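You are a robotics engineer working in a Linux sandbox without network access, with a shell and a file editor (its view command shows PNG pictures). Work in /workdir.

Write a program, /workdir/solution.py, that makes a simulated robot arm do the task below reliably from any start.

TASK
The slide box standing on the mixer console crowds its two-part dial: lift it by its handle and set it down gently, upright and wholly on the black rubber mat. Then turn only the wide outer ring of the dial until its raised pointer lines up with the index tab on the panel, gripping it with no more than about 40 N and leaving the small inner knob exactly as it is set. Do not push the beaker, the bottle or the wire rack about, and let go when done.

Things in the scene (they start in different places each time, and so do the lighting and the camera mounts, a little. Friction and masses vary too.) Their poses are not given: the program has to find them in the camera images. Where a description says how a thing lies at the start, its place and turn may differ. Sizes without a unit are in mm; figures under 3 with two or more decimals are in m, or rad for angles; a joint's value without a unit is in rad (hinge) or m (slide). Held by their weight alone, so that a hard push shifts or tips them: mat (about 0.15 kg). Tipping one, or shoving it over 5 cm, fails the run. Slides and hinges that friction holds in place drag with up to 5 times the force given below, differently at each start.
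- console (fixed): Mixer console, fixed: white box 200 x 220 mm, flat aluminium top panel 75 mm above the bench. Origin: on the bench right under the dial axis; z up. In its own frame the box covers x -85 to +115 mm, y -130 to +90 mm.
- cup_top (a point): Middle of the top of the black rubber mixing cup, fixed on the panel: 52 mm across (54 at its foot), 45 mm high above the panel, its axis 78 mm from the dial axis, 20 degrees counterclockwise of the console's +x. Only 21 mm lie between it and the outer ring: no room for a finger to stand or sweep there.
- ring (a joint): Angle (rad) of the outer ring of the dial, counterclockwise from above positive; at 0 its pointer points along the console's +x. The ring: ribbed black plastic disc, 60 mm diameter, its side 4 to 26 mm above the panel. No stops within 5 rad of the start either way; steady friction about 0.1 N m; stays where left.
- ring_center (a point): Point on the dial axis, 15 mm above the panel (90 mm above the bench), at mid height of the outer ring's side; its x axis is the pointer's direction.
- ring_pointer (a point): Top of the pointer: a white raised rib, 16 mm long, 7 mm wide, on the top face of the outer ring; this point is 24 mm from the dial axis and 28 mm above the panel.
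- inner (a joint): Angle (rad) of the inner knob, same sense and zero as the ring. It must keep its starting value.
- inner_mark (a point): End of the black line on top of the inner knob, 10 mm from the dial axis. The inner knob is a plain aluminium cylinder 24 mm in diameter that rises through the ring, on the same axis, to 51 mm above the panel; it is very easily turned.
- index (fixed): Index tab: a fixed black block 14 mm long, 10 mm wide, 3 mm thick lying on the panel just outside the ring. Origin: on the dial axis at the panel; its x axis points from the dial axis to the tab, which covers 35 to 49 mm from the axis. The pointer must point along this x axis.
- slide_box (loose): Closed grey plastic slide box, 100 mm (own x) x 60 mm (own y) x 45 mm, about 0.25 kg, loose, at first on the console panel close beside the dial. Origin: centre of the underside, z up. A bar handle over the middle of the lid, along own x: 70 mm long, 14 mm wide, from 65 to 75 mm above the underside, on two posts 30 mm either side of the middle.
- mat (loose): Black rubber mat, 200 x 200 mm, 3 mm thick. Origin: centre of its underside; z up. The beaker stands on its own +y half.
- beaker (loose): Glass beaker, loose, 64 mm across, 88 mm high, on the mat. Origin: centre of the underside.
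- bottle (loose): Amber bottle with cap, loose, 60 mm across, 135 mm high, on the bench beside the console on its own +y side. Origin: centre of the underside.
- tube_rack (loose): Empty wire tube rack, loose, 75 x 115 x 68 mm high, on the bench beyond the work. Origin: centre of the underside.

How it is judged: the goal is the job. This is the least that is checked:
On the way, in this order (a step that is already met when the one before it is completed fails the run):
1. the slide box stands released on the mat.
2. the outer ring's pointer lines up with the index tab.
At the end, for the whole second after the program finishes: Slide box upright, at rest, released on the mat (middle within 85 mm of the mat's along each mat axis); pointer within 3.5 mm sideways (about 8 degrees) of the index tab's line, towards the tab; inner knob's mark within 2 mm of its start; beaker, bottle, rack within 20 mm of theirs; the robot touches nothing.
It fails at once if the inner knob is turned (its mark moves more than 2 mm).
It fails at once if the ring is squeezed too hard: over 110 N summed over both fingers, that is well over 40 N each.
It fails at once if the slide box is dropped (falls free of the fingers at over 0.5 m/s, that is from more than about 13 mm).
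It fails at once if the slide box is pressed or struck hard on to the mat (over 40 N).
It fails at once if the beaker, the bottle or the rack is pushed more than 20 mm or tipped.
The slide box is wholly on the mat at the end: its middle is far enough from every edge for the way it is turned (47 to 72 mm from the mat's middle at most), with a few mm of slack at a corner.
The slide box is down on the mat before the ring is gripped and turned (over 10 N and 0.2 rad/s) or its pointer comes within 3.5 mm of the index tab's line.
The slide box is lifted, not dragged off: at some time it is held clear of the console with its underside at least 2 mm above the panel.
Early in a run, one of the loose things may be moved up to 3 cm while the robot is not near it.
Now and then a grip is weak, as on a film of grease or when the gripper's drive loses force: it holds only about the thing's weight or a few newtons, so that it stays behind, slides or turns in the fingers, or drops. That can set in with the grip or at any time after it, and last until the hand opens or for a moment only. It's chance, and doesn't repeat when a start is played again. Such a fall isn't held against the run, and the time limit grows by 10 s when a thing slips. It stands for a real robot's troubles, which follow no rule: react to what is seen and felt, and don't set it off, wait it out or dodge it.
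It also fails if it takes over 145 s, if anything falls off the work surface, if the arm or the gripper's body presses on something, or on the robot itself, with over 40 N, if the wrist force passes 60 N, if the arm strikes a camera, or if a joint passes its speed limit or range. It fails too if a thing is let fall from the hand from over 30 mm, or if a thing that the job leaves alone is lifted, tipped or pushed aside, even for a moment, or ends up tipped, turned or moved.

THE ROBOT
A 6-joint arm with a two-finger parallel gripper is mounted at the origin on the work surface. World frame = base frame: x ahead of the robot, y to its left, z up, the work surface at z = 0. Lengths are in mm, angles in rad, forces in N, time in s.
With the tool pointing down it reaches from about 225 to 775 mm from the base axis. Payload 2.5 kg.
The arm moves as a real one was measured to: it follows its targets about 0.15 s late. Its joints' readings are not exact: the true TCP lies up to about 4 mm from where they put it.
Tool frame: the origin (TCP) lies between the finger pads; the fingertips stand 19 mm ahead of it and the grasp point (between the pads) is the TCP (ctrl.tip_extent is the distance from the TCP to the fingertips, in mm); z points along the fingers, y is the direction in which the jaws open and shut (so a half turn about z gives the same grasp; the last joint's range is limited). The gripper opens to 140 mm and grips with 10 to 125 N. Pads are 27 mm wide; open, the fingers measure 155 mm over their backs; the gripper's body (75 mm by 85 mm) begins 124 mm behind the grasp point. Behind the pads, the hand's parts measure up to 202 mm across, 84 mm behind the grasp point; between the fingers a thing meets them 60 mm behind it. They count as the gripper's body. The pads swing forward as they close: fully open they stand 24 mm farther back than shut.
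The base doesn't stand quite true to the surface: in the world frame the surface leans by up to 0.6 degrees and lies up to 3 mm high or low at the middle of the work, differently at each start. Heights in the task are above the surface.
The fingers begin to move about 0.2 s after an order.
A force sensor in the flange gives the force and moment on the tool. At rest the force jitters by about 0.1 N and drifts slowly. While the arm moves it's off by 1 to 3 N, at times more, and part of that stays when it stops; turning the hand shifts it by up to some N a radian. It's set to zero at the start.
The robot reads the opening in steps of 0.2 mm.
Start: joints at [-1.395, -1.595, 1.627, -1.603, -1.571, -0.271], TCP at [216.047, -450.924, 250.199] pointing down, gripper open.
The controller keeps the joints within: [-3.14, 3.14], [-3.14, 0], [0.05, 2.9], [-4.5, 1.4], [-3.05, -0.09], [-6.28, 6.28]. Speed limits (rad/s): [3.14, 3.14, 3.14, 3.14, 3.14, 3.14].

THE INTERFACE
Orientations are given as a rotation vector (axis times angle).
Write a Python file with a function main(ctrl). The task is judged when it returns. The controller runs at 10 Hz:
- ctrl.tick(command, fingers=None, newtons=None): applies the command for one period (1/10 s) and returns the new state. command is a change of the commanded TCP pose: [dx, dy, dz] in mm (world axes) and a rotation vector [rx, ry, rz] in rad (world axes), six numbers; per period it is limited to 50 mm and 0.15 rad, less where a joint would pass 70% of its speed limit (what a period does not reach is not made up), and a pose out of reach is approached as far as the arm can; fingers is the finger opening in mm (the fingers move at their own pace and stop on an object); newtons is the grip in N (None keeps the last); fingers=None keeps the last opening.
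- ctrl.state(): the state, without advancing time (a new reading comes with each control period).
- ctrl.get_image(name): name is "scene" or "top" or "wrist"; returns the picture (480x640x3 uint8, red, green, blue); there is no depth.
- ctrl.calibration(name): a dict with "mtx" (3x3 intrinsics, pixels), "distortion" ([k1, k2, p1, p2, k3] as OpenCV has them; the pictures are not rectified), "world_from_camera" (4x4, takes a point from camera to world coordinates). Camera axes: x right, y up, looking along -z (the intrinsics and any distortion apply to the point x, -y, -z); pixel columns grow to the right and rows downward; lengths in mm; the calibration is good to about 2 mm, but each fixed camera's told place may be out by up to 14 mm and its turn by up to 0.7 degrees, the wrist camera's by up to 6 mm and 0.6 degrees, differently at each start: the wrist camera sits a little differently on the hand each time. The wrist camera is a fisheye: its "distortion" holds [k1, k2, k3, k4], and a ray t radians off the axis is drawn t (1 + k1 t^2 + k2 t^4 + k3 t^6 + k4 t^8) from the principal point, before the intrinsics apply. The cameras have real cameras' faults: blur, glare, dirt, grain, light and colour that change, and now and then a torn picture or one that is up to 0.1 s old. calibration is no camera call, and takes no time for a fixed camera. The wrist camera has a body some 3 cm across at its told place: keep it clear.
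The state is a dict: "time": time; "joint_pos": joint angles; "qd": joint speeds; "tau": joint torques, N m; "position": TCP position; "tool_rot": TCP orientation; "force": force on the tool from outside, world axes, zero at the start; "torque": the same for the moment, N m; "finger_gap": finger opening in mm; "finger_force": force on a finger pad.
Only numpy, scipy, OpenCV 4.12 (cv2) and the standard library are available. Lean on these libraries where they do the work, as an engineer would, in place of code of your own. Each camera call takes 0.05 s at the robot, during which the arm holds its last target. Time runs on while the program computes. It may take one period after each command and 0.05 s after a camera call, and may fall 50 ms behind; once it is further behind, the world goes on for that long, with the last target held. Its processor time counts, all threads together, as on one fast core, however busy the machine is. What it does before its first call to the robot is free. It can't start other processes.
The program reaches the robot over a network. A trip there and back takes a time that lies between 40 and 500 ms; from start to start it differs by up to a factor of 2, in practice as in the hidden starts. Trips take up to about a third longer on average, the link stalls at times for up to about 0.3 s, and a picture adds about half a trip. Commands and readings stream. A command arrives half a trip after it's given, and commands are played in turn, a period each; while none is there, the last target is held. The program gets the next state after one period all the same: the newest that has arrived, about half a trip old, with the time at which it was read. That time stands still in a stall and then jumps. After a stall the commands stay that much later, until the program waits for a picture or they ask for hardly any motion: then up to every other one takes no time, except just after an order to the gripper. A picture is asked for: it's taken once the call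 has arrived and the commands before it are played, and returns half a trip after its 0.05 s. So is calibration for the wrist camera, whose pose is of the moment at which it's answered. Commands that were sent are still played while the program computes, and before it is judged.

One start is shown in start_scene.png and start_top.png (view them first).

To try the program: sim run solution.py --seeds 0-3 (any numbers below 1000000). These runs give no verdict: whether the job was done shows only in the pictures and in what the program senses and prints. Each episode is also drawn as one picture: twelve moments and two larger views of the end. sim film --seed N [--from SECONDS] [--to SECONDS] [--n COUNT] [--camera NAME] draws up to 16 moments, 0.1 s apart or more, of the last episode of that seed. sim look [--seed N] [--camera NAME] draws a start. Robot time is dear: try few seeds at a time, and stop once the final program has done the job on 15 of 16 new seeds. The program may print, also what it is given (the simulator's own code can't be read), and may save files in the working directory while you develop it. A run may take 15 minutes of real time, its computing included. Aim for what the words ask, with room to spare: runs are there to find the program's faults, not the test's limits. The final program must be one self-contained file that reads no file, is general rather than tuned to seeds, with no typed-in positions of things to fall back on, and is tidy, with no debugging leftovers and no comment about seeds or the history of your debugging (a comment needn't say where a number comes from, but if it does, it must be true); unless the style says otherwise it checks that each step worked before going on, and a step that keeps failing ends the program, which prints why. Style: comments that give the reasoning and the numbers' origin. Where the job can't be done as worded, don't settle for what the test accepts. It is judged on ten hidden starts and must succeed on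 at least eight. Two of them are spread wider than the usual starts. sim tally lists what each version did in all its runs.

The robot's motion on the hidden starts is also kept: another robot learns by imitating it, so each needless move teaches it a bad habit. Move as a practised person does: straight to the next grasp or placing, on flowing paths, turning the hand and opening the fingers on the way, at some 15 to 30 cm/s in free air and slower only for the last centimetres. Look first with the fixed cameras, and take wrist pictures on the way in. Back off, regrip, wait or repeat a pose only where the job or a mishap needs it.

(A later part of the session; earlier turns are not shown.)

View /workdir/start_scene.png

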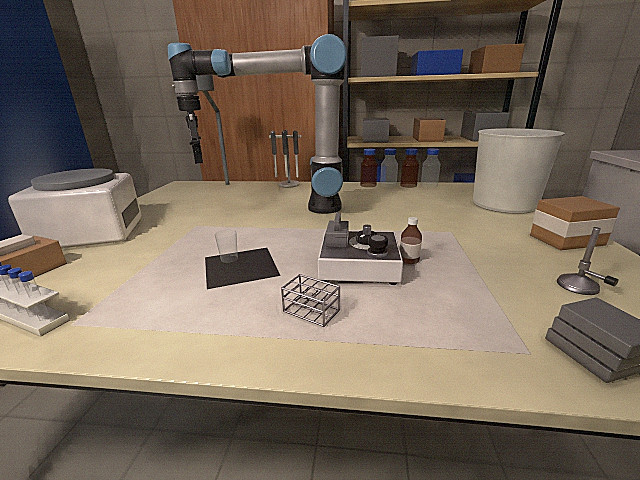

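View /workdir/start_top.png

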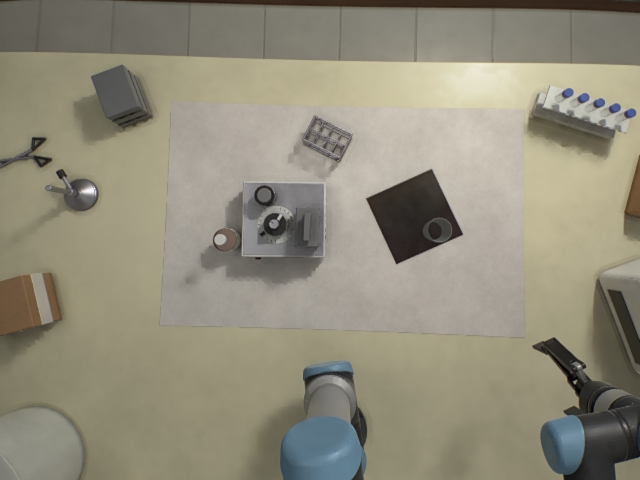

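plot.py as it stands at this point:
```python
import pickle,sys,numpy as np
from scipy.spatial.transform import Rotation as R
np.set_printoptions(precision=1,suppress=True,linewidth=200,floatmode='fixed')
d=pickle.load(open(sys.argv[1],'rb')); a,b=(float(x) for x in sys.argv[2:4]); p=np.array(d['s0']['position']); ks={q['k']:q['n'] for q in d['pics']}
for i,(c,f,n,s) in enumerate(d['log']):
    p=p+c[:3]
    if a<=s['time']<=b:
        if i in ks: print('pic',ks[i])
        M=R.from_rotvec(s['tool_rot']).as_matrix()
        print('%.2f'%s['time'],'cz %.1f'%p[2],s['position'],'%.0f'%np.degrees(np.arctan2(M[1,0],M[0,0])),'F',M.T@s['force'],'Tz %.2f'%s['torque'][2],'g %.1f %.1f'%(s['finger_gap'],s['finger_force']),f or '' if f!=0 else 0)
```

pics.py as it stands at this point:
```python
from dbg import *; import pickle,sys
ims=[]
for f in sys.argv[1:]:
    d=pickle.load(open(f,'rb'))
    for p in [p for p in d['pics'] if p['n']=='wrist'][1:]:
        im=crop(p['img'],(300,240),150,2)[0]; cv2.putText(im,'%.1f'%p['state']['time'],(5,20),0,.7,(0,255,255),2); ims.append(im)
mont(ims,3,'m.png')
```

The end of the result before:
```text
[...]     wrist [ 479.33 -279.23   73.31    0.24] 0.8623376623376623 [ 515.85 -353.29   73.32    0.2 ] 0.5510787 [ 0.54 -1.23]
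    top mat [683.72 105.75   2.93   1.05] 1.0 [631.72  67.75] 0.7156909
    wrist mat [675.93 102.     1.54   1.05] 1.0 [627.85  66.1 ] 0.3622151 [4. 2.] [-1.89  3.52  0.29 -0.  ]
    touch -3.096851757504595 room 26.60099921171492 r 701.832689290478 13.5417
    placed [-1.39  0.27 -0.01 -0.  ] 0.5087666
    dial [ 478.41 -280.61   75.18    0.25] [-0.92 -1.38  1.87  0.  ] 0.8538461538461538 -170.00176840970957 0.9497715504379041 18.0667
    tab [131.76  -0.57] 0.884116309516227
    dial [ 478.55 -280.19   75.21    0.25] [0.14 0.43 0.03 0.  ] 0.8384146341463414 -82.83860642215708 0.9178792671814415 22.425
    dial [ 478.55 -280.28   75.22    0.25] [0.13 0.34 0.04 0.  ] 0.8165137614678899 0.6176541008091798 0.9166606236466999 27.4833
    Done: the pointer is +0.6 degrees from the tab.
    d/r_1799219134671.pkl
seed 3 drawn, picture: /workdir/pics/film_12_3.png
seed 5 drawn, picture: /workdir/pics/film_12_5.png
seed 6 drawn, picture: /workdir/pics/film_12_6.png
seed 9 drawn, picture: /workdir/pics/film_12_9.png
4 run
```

View /workdir/pics/film_12_5.png

```bash
cd /workdir; python3 plot.py d/r_1799219124968.pkl 10 23.5; python3 pics.py d/r_1799219130944.pkl d/r_1799219134671.pkl
```

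View /workdir/m.png

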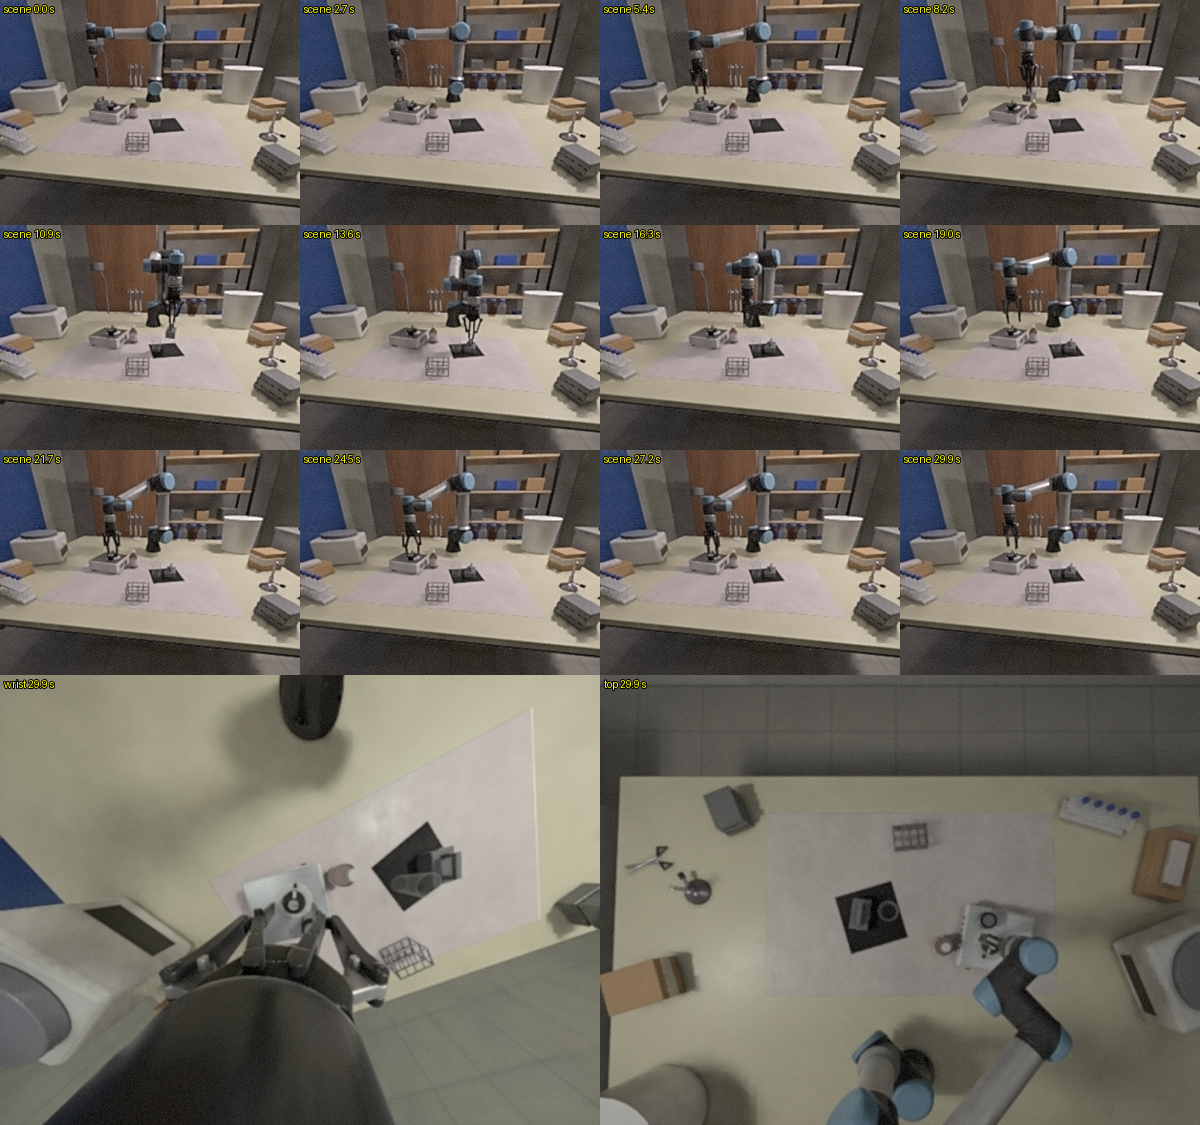

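```text
pic wrist
10.00 cz 227.0 [528.6 159.0 228.2] -8 F [-0.8  2.0  1.5] Tz 0.07 g 13.2 14.8 
10.11 cz 221.6 [528.7 159.0 228.2] -8 F [-0.6  1.9  1.6] Tz 0.08 g 13.2 14.8 
10.22 cz 211.0 [528.7 159.0 228.2] -8 F [-0.7  2.2  1.4] Tz 0.09 g 13.2 14.8 
10.32 cz 195.0 [528.6 159.0 228.1] -8 F [-0.8  2.2  1.6] Tz 0.06 g 13.2 14.8 
10.42 cz 173.4 [528.7 159.0 228.0] -8 F [-0.6  1.9  1.5] Tz 0.08 g 13.2 14.8 
10.52 cz 149.0 [528.6 159.3 226.7] -8 F [-1.4  1.5  1.3] Tz 0.07 g 13.2 14.8 
10.62 cz 127.4 [528.3 160.2 222.6] -8 F [-0.7  1.8  0.8] Tz 0.08 g 13.2 14.8 
10.72 cz 111.1 [527.6 162.0 214.2] -8 F [-0.3  2.2  0.8] Tz 0.07 g 13.2 14.8 
10.82 cz 99.7 [526.5 164.7 200.5] -8 F [-0.4  1.2  0.8] Tz 0.05 g 13.2 14.8 
10.92 cz 91.3 [525.4 167.5 181.6] -8 F [-1.5  1.5  0.1] Tz 0.09 g 13.2 14.8 
11.01 cz 85.7 [524.8 169.0 161.3] -8 F [-1.1  1.7  1.1] Tz 0.07 g 13.2 14.8 
11.11 cz 83.0 [524.3 169.6 139.3] -8 F [-0.6  1.0  2.2] Tz 0.06 g 13.2 14.8 
11.21 cz 82.0 [524.1 169.7 120.8] -8 F [-0.4  2.1  2.6] Tz 0.08 g 13.2 14.8 
11.32 cz 82.0 [523.9 169.8 105.8] -8 F [-0.6  1.4  2.3] Tz 0.06 g 13.2 14.8 
11.41 cz 82.0 [523.8 169.8  96.6] -8 F [-0.9  1.5  1.8] Tz 0.06 g 13.2 14.8 
11.52 cz 82.0 [523.8 169.8  88.9] -8 F [-0.8  1.7  2.1] Tz 0.06 g 13.2 14.8 
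11.60 cz 82.0 [523.8 169.8  85.3] -8 F [-1.0  1.1  1.6] Tz 0.06 g 13.2 14.8 
11.72 cz 82.0 [523.7 169.8  82.7] -8 F [-1.2  2.0  1.2] Tz 0.08 g 13.2 14.8 
11.82 cz 81.5 [523.8 169.8  82.0] -8 F [-1.5  2.2  1.5] Tz 0.11 g 13.2 14.8 
11.90 cz 81.0 [523.8 169.8  81.9] -8 F [-1.3  2.2  1.5] Tz 0.10 g 13.2 14.8 
12.02 cz 80.5 [523.8 169.8  81.8] -8 F [-1.3  2.0  1.4] Tz 0.09 g 13.2 14.8 
12.12 cz 80.2 [523.8 169.8  81.8] -8 F [-1.1  1.9  1.4] Tz 0.09 g 13.2 14.8 
12.22 cz 80.2 [523.8 169.8  81.8] -8 F [-1.2  1.8  1.4] Tz 0.09 g 13.2 14.8 
12.31 cz 80.2 [523.8 169.8  81.5] -8 F [-1.3  1.9  1.5] Tz 0.10 g 13.2 14.8 
12.42 cz 79.9 [523.8 169.8  81.0] -8 F [-1.1  2.0  1.4] Tz 0.09 g 13.2 14.8 
12.52 cz 79.4 [523.8 169.8  80.5] -8 F [-1.3  2.0  1.8] Tz 0.09 g 13.2 14.8 
12.61 cz 78.9 [523.8 169.8  80.2] -8 F [-1.4  1.9  1.5] Tz 0.08 g 13.2 14.8 
12.72 cz 78.6 [523.8 169.8  80.1] -8 F [-1.3  2.1  1.3] Tz 0.10 g 13.2 14.8 
12.82 cz 78.5 [523.8 169.8  80.0] -8 F [-1.3  1.9  1.2] Tz 0.11 g 13.2 14.8 
12.92 cz 78.4 [523.8 169.8  79.8] -8 F [-1.3  2.2  1.2] Tz 0.10 g 13.2 14.8 
13.02 cz 78.2 [523.8 169.8  79.4] -8 F [-1.2  2.2  1.4] Tz 0.09 g 13.2 14.8 
13.12 cz 77.8 [523.8 169.8  79.0] -8 F [-1.2  2.0  1.8] Tz 0.08 g 13.2 14.8 
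13.22 cz 77.4 [523.8 169.8  78.7] -8 F [-1.2  2.3  1.7] Tz 0.08 g 13.2 14.8 
13.32 cz 77.1 [523.8 169.7  78.5] -8 F [-2.7  3.1 -1.8] Tz 0.09 g 13.2 15.2 
13.41 cz 77.1 [523.8 169.7  78.5] -8 F [-3.6  3.7 -3.6] Tz 0.11 g 13.2 15.3 45.0
13.52 cz 77.1 [523.8 169.7  78.4] -8 F [-5.4  4.3 -7.4] Tz 0.08 g 13.2 15.7 
13.61 cz 77.1 [523.8 169.7  78.4] -8 F [ -7.7   5.0 -12.3] Tz 0.08 g 13.2 16.2 
pic wrist
14.35 cz 78.4 [523.9 169.8  77.1] -8 F [-0.9  2.0 -0.3] Tz 0.09 g 44.9 0.0 
14.45 cz 83.6 [523.9 169.8  77.1] -8 F [-1.1  2.2 -0.3] Tz 0.08 g 44.9 0.0 
14.56 cz 94.0 [523.9 169.8  77.1] -8 F [-0.9  2.1 -0.5] Tz 0.07 g 44.9 0.0 
14.66 cz 109.7 [523.9 169.8  77.1] -8 F [-0.9  2.2 -0.5] Tz 0.08 g 44.9 0.0 
14.76 cz 130.5 [523.9 169.8  77.2] -8 F [-0.9  2.3 -0.6] Tz 0.08 g 44.9 0.0 
14.84 cz 153.2 [523.9 169.8  78.1] -8 F [-1.0  2.1 -0.2] Tz 0.08 g 44.9 0.0 
14.96 cz 166.7 [523.8 169.7  82.3] -8 F [-1.1  1.7  0.3] Tz 0.09 g 44.9 0.0 
15.06 cz 169.3 [523.8 169.8  90.6] -8 F [-1.3  1.1  1.1] Tz 0.08 g 44.9 0.0 
15.16 cz 169.3 [523.9 169.7 103.9] -8 F [-1.0  1.3  1.1] Tz 0.06 g 44.9 0.0 
15.26 cz 169.3 [524.0 169.1 122.1] -8 F [-1.9  1.1  1.1] Tz 0.07 g 44.9 0.0 
15.36 cz 169.3 [523.6 165.0 142.6] -10 F [-0.6  1.1 -0.0] Tz 0.07 g 44.9 0.0 
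15.44 cz 169.3 [522.2 156.7 156.4] -12 F [-1.1  0.7 -0.7] Tz 0.07 g 44.9 0.0 
15.56 cz 169.3 [519.0 139.9 166.0] -18 F [-1.6  1.4  0.2] Tz 0.04 g 44.9 0.0 76.0
15.65 cz 169.3 [516.2 124.9 168.4] -23 F [ 0.3  2.0 -0.5] Tz 0.03 g 44.9 0.0 76.0
15.76 cz 169.3 [512.9 106.6 169.2] -29 F [-0.7  0.7  0.9] Tz 0.03 g 44.9 0.0 76.0
15.86 cz 169.3 [509.8  89.6 169.3] -34 F [0.8 1.3 0.1] Tz 0.05 g 44.9 0.0 76.0
15.96 cz 169.3 [506.7  72.5 169.4] -40 F [-0.4  1.1  0.8] Tz -0.01 g 44.9 0.0 76.0
16.06 cz 169.3 [503.7  55.4 169.4] -45 F [ 0.6  1.2 -0.3] Tz 0.02 g 44.9 0.0 76.0
16.16 cz 169.3 [500.6  38.4 169.4] -51 F [0.8 0.6 0.5] Tz -0.01 g 67.4 0.0 76.0
16.26 cz 169.3 [497.5  21.3 169.4] -56 F [ 0.4 -0.3 -0.2] Tz -0.02 g 75.9 0.0 76.0
16.36 cz 169.3 [494.4   4.3 169.4] -62 F [-0.1  0.0 -0.6] Tz -0.00 g 75.9 0.0 76.0
16.46 cz 169.3 [491.4 -12.8 169.4] -68 F [ 0.5 -1.9  0.1] Tz -0.02 g 75.9 0.0 76.0
16.56 cz 169.3 [488.3 -29.9 169.4] -73 F [ 0.6 -1.0  1.2] Tz -0.02 g 75.9 0.0 76.0
16.66 cz 169.3 [485.2 -46.9 169.4] -79 F [ 0.1 -0.2 -0.2] Tz 0.00 g 75.9 0.0 76.0
16.76 cz 169.3 [482.2 -64.0 169.3] -84 F [ 0.4  0.2 -1.2] Tz -0.04 g 75.9 0.0 76.0
16.86 cz 169.3 [479.1 -81.0 169.3] -90 F [ 0.2 -1.1  0.1] Tz -0.01 g 75.9 0.0 76.0
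16.96 cz 169.3 [476.0 -98.1 169.3] -95 F [-0.5 -1.7 -0.3] Tz -0.04 g 75.9 0.0 76.0
17.06 cz 169.3 [ 473.0 -115.1  169.3] -101 F [-0.5 -2.3 -0.5] Tz -0.02 g 75.9 0.0 76.0
17.15 cz 169.3 [ 470.2 -130.8  169.3] -106 F [-0.2 -3.3 -0.5] Tz -0.02 g 75.9 0.0 76.0
17.26 cz 169.3 [ 466.8 -149.3  169.3] -112 F [-0.7 -2.8 -1.4] Tz -0.04 g 75.9 0.0 76.0
17.34 cz 169.3 [ 464.3 -163.5  169.3] -117 F [-0.2 -2.4 -1.4] Tz -0.02 g 75.9 0.0 76.0
17.46 cz 169.3 [ 460.8 -182.7  169.3] -123 F [-0.9 -1.9 -0.2] Tz -0.01 g 75.9 0.0 76.0
17.56 cz 169.3 [ 458.1 -197.4  169.3] -128 F [ 0.0 -2.6 -1.0] Tz -0.04 g 75.9 0.0 
17.66 cz 169.3 [ 455.9 -209.3  169.4] -132 F [-0.1 -2.6  0.4] Tz -0.03 g 75.9 0.0 
17.76 cz 169.3 [ 454.3 -217.9  169.3] -134 F [-1.3 -2.6  1.4] Tz 0.00 g 75.9 0.0 
pic wrist
18.52 cz 168.9 [ 452.6 -226.5  169.3] -137 F [-1.4 -2.7  0.1] Tz -0.02 g 75.9 0.0 
18.62 cz 167.2 [ 452.6 -226.5  169.3] -137 F [-1.4 -2.7  0.1] Tz -0.01 g 75.9 0.0 
18.73 cz 163.7 [ 452.6 -226.5  169.3] -137 F [-1.4 -2.8  0.1] Tz -0.02 g 75.9 0.0 
18.82 cz 155.2 [ 452.6 -226.5  169.3] -137 F [-1.2 -2.6  0.2] Tz -0.02 g 75.9 0.0 
18.93 cz 138.4 [ 452.5 -226.6  169.3] -137 F [-1.6 -2.6 -0.0] Tz -0.02 g 75.9 0.0 
19.02 cz 123.5 [ 451.6 -227.5  168.9] -137 F [-1.7 -2.5 -0.1] Tz -0.03 g 75.9 0.0 
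19.12 cz 113.3 [ 448.5 -230.2  167.4] -137 F [-2.2 -2.7  0.2] Tz -0.02 g 75.9 0.0 
19.21 cz 105.6 [ 443.7 -234.6  164.9] -137 F [-2.3 -2.6 -0.6] Tz -0.00 g 75.9 0.0 
19.32 cz 100.7 [ 434.9 -242.6  156.7] -137 F [-1.2 -2.8 -0.9] Tz -0.00 g 75.9 0.0 
19.43 cz 99.4 [ 429.7 -247.2  143.5] -137 F [-0.6 -3.3 -1.1] Tz -0.02 g 75.9 0.0 
19.52 cz 99.4 [ 427.6 -248.7  129.4] -137 F [-0.8 -3.3  1.2] Tz -0.03 g 75.9 0.0 0
19.62 cz 99.4 [ 427.0 -249.1  118.8] -137 F [-2.1 -2.1  0.1] Tz -0.02 g 75.9 0.0 
19.72 cz 99.4 [ 426.8 -249.1  110.0] -137 F [-1.8 -2.4  0.2] Tz -0.02 g 75.9 0.0 
19.82 cz 99.4 [ 426.7 -249.1  103.7] -137 F [-1.4 -2.8  0.4] Tz -0.02 g 75.9 0.0 
19.93 cz 99.4 [ 426.7 -249.1  100.8] -137 F [-1.2 -2.9  0.1] Tz -0.01 g 75.9 0.0 
20.02 cz 99.4 [ 426.7 -249.2   99.7] -137 F [-1.2 -2.9 -0.5] Tz -0.03 g 75.9 0.0 
20.11 cz 99.4 [ 426.8 -249.3   99.6] -137 F [ -1.3  -6.5 -18.1] Tz -0.01 g 58.5 24.6 
20.23 cz 99.4 [ 426.9 -249.4   99.8] -137 F [-1.5 -1.7 -6.0] Tz -0.01 g 58.5 25.4 
20.32 cz 99.4 [ 426.9 -249.4   99.8] -137 F [-1.4 -1.7 -6.0] Tz -0.01 g 58.5 25.4 
20.42 cz 99.4 [ 426.9 -249.4   99.8] -137 F [-1.1 -1.7 -5.9] Tz -0.03 g 58.5 25.4 
20.52 cz 99.4 [ 426.9 -249.4   99.8] -137 F [-1.6 -1.4 -5.8] Tz -0.02 g 58.5 25.4 
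20.62 cz 99.4 [ 426.9 -249.4   99.8] -137 F [-1.3 -1.6 -5.9] Tz 0.04 g 58.5 25.5 
20.72 cz 99.4 [ 426.9 -249.4   99.8] -137 F [-0.7 -2.0 -6.0] Tz 0.37 g 58.5 25.4 
20.82 cz 99.4 [ 426.9 -249.4   99.8] -138 F [-0.4 -1.9 -5.2] Tz 0.38 g 58.5 25.4 
20.93 cz 99.4 [ 427.0 -249.4   99.8] -141 F [-1.0 -2.8 -5.4] Tz 0.42 g 58.5 25.4 
21.02 cz 99.4 [ 427.0 -249.4   99.8] -145 F [-1.3 -2.9 -6.1] Tz 0.41 g 58.5 25.4 
21.12 cz 99.4 [ 427.0 -249.5   99.8] -150 F [-2.1 -4.4 -5.0] Tz 0.42 g 58.5 25.4 
21.23 cz 99.4 [ 427.0 -249.5   99.8] -156 F [-3.3 -4.5 -4.3] Tz 0.47 g 58.5 25.3 
21.32 cz 99.4 [ 427.0 -249.6   99.8] -162 F [-5.0 -5.0 -4.2] Tz 0.46 g 58.5 25.3 
21.43 cz 99.4 [ 427.1 -249.6   99.8] -169 F [-4.1 -6.1 -3.1] Tz 0.47 g 58.5 25.3 
21.52 cz 99.4 [ 427.1 -249.7   99.8] -175 F [-4.5 -6.4 -2.0] Tz 0.47 g 58.5 25.2 
21.62 cz 99.4 [ 427.1 -249.7   99.8] 178 F [-5.1 -6.2 -2.1] Tz 0.50 g 58.5 25.2 
21.73 cz 99.4 [ 427.1 -249.8   99.8] 172 F [-6.1 -7.0 -1.4] Tz 0.51 g 58.5 25.2 
21.82 cz 99.4 [ 427.1 -249.9   99.8] 166 F [-7.7 -6.1 -1.3] Tz 0.54 g 58.5 25.2 76.0
21.92 cz 99.4 [ 427.1 -249.9   99.8] 161 F [-7.4 -6.5 -0.9] Tz 0.52 g 58.5 25.2 
22.02 cz 99.4 [ 427.1 -250.0   99.8] 157 F [-8.1 -7.2 -1.2] Tz 0.51 g 58.5 25.2 
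pic wrist
22.76 cz 99.4 [ 426.8 -249.2   99.4] 153 F [-4.4 -2.0 -0.4] Tz 0.08 g 75.9 0.0 
22.87 cz 99.4 [ 426.8 -249.2   99.4] 153 F [-4.2 -1.9 -0.5] Tz 0.10 g 75.9 0.0 
22.97 cz 99.4 [ 426.8 -249.2   99.4] 153 F [-4.2 -1.9 -0.3] Tz 0.09 g 75.9 0.0 
23.07 cz 99.4 [ 426.8 -249.2   99.4] 153 F [-4.3 -2.0 -0.3] Tz 0.10 g 75.9 0.0 
23.17 cz 99.4 [ 426.8 -249.2   99.4] 153 F [-4.3 -2.1 -0.3] Tz 0.09 g 75.9 0.0 
23.25 cz 99.4 [ 426.8 -249.2   99.4] 154 F [-4.2 -2.0 -0.7] Tz 0.11 g 75.9 0.0 
23.35 cz 99.4 [ 426.8 -249.2   99.4] 155 F [-4.0 -2.2 -0.5] Tz 0.08 g 75.9 0.0 
23.47 cz 99.4 [ 426.8 -249.2   99.4] 158 F [-4.1 -1.7 -0.4] Tz 0.06 g 75.9 0.0
```

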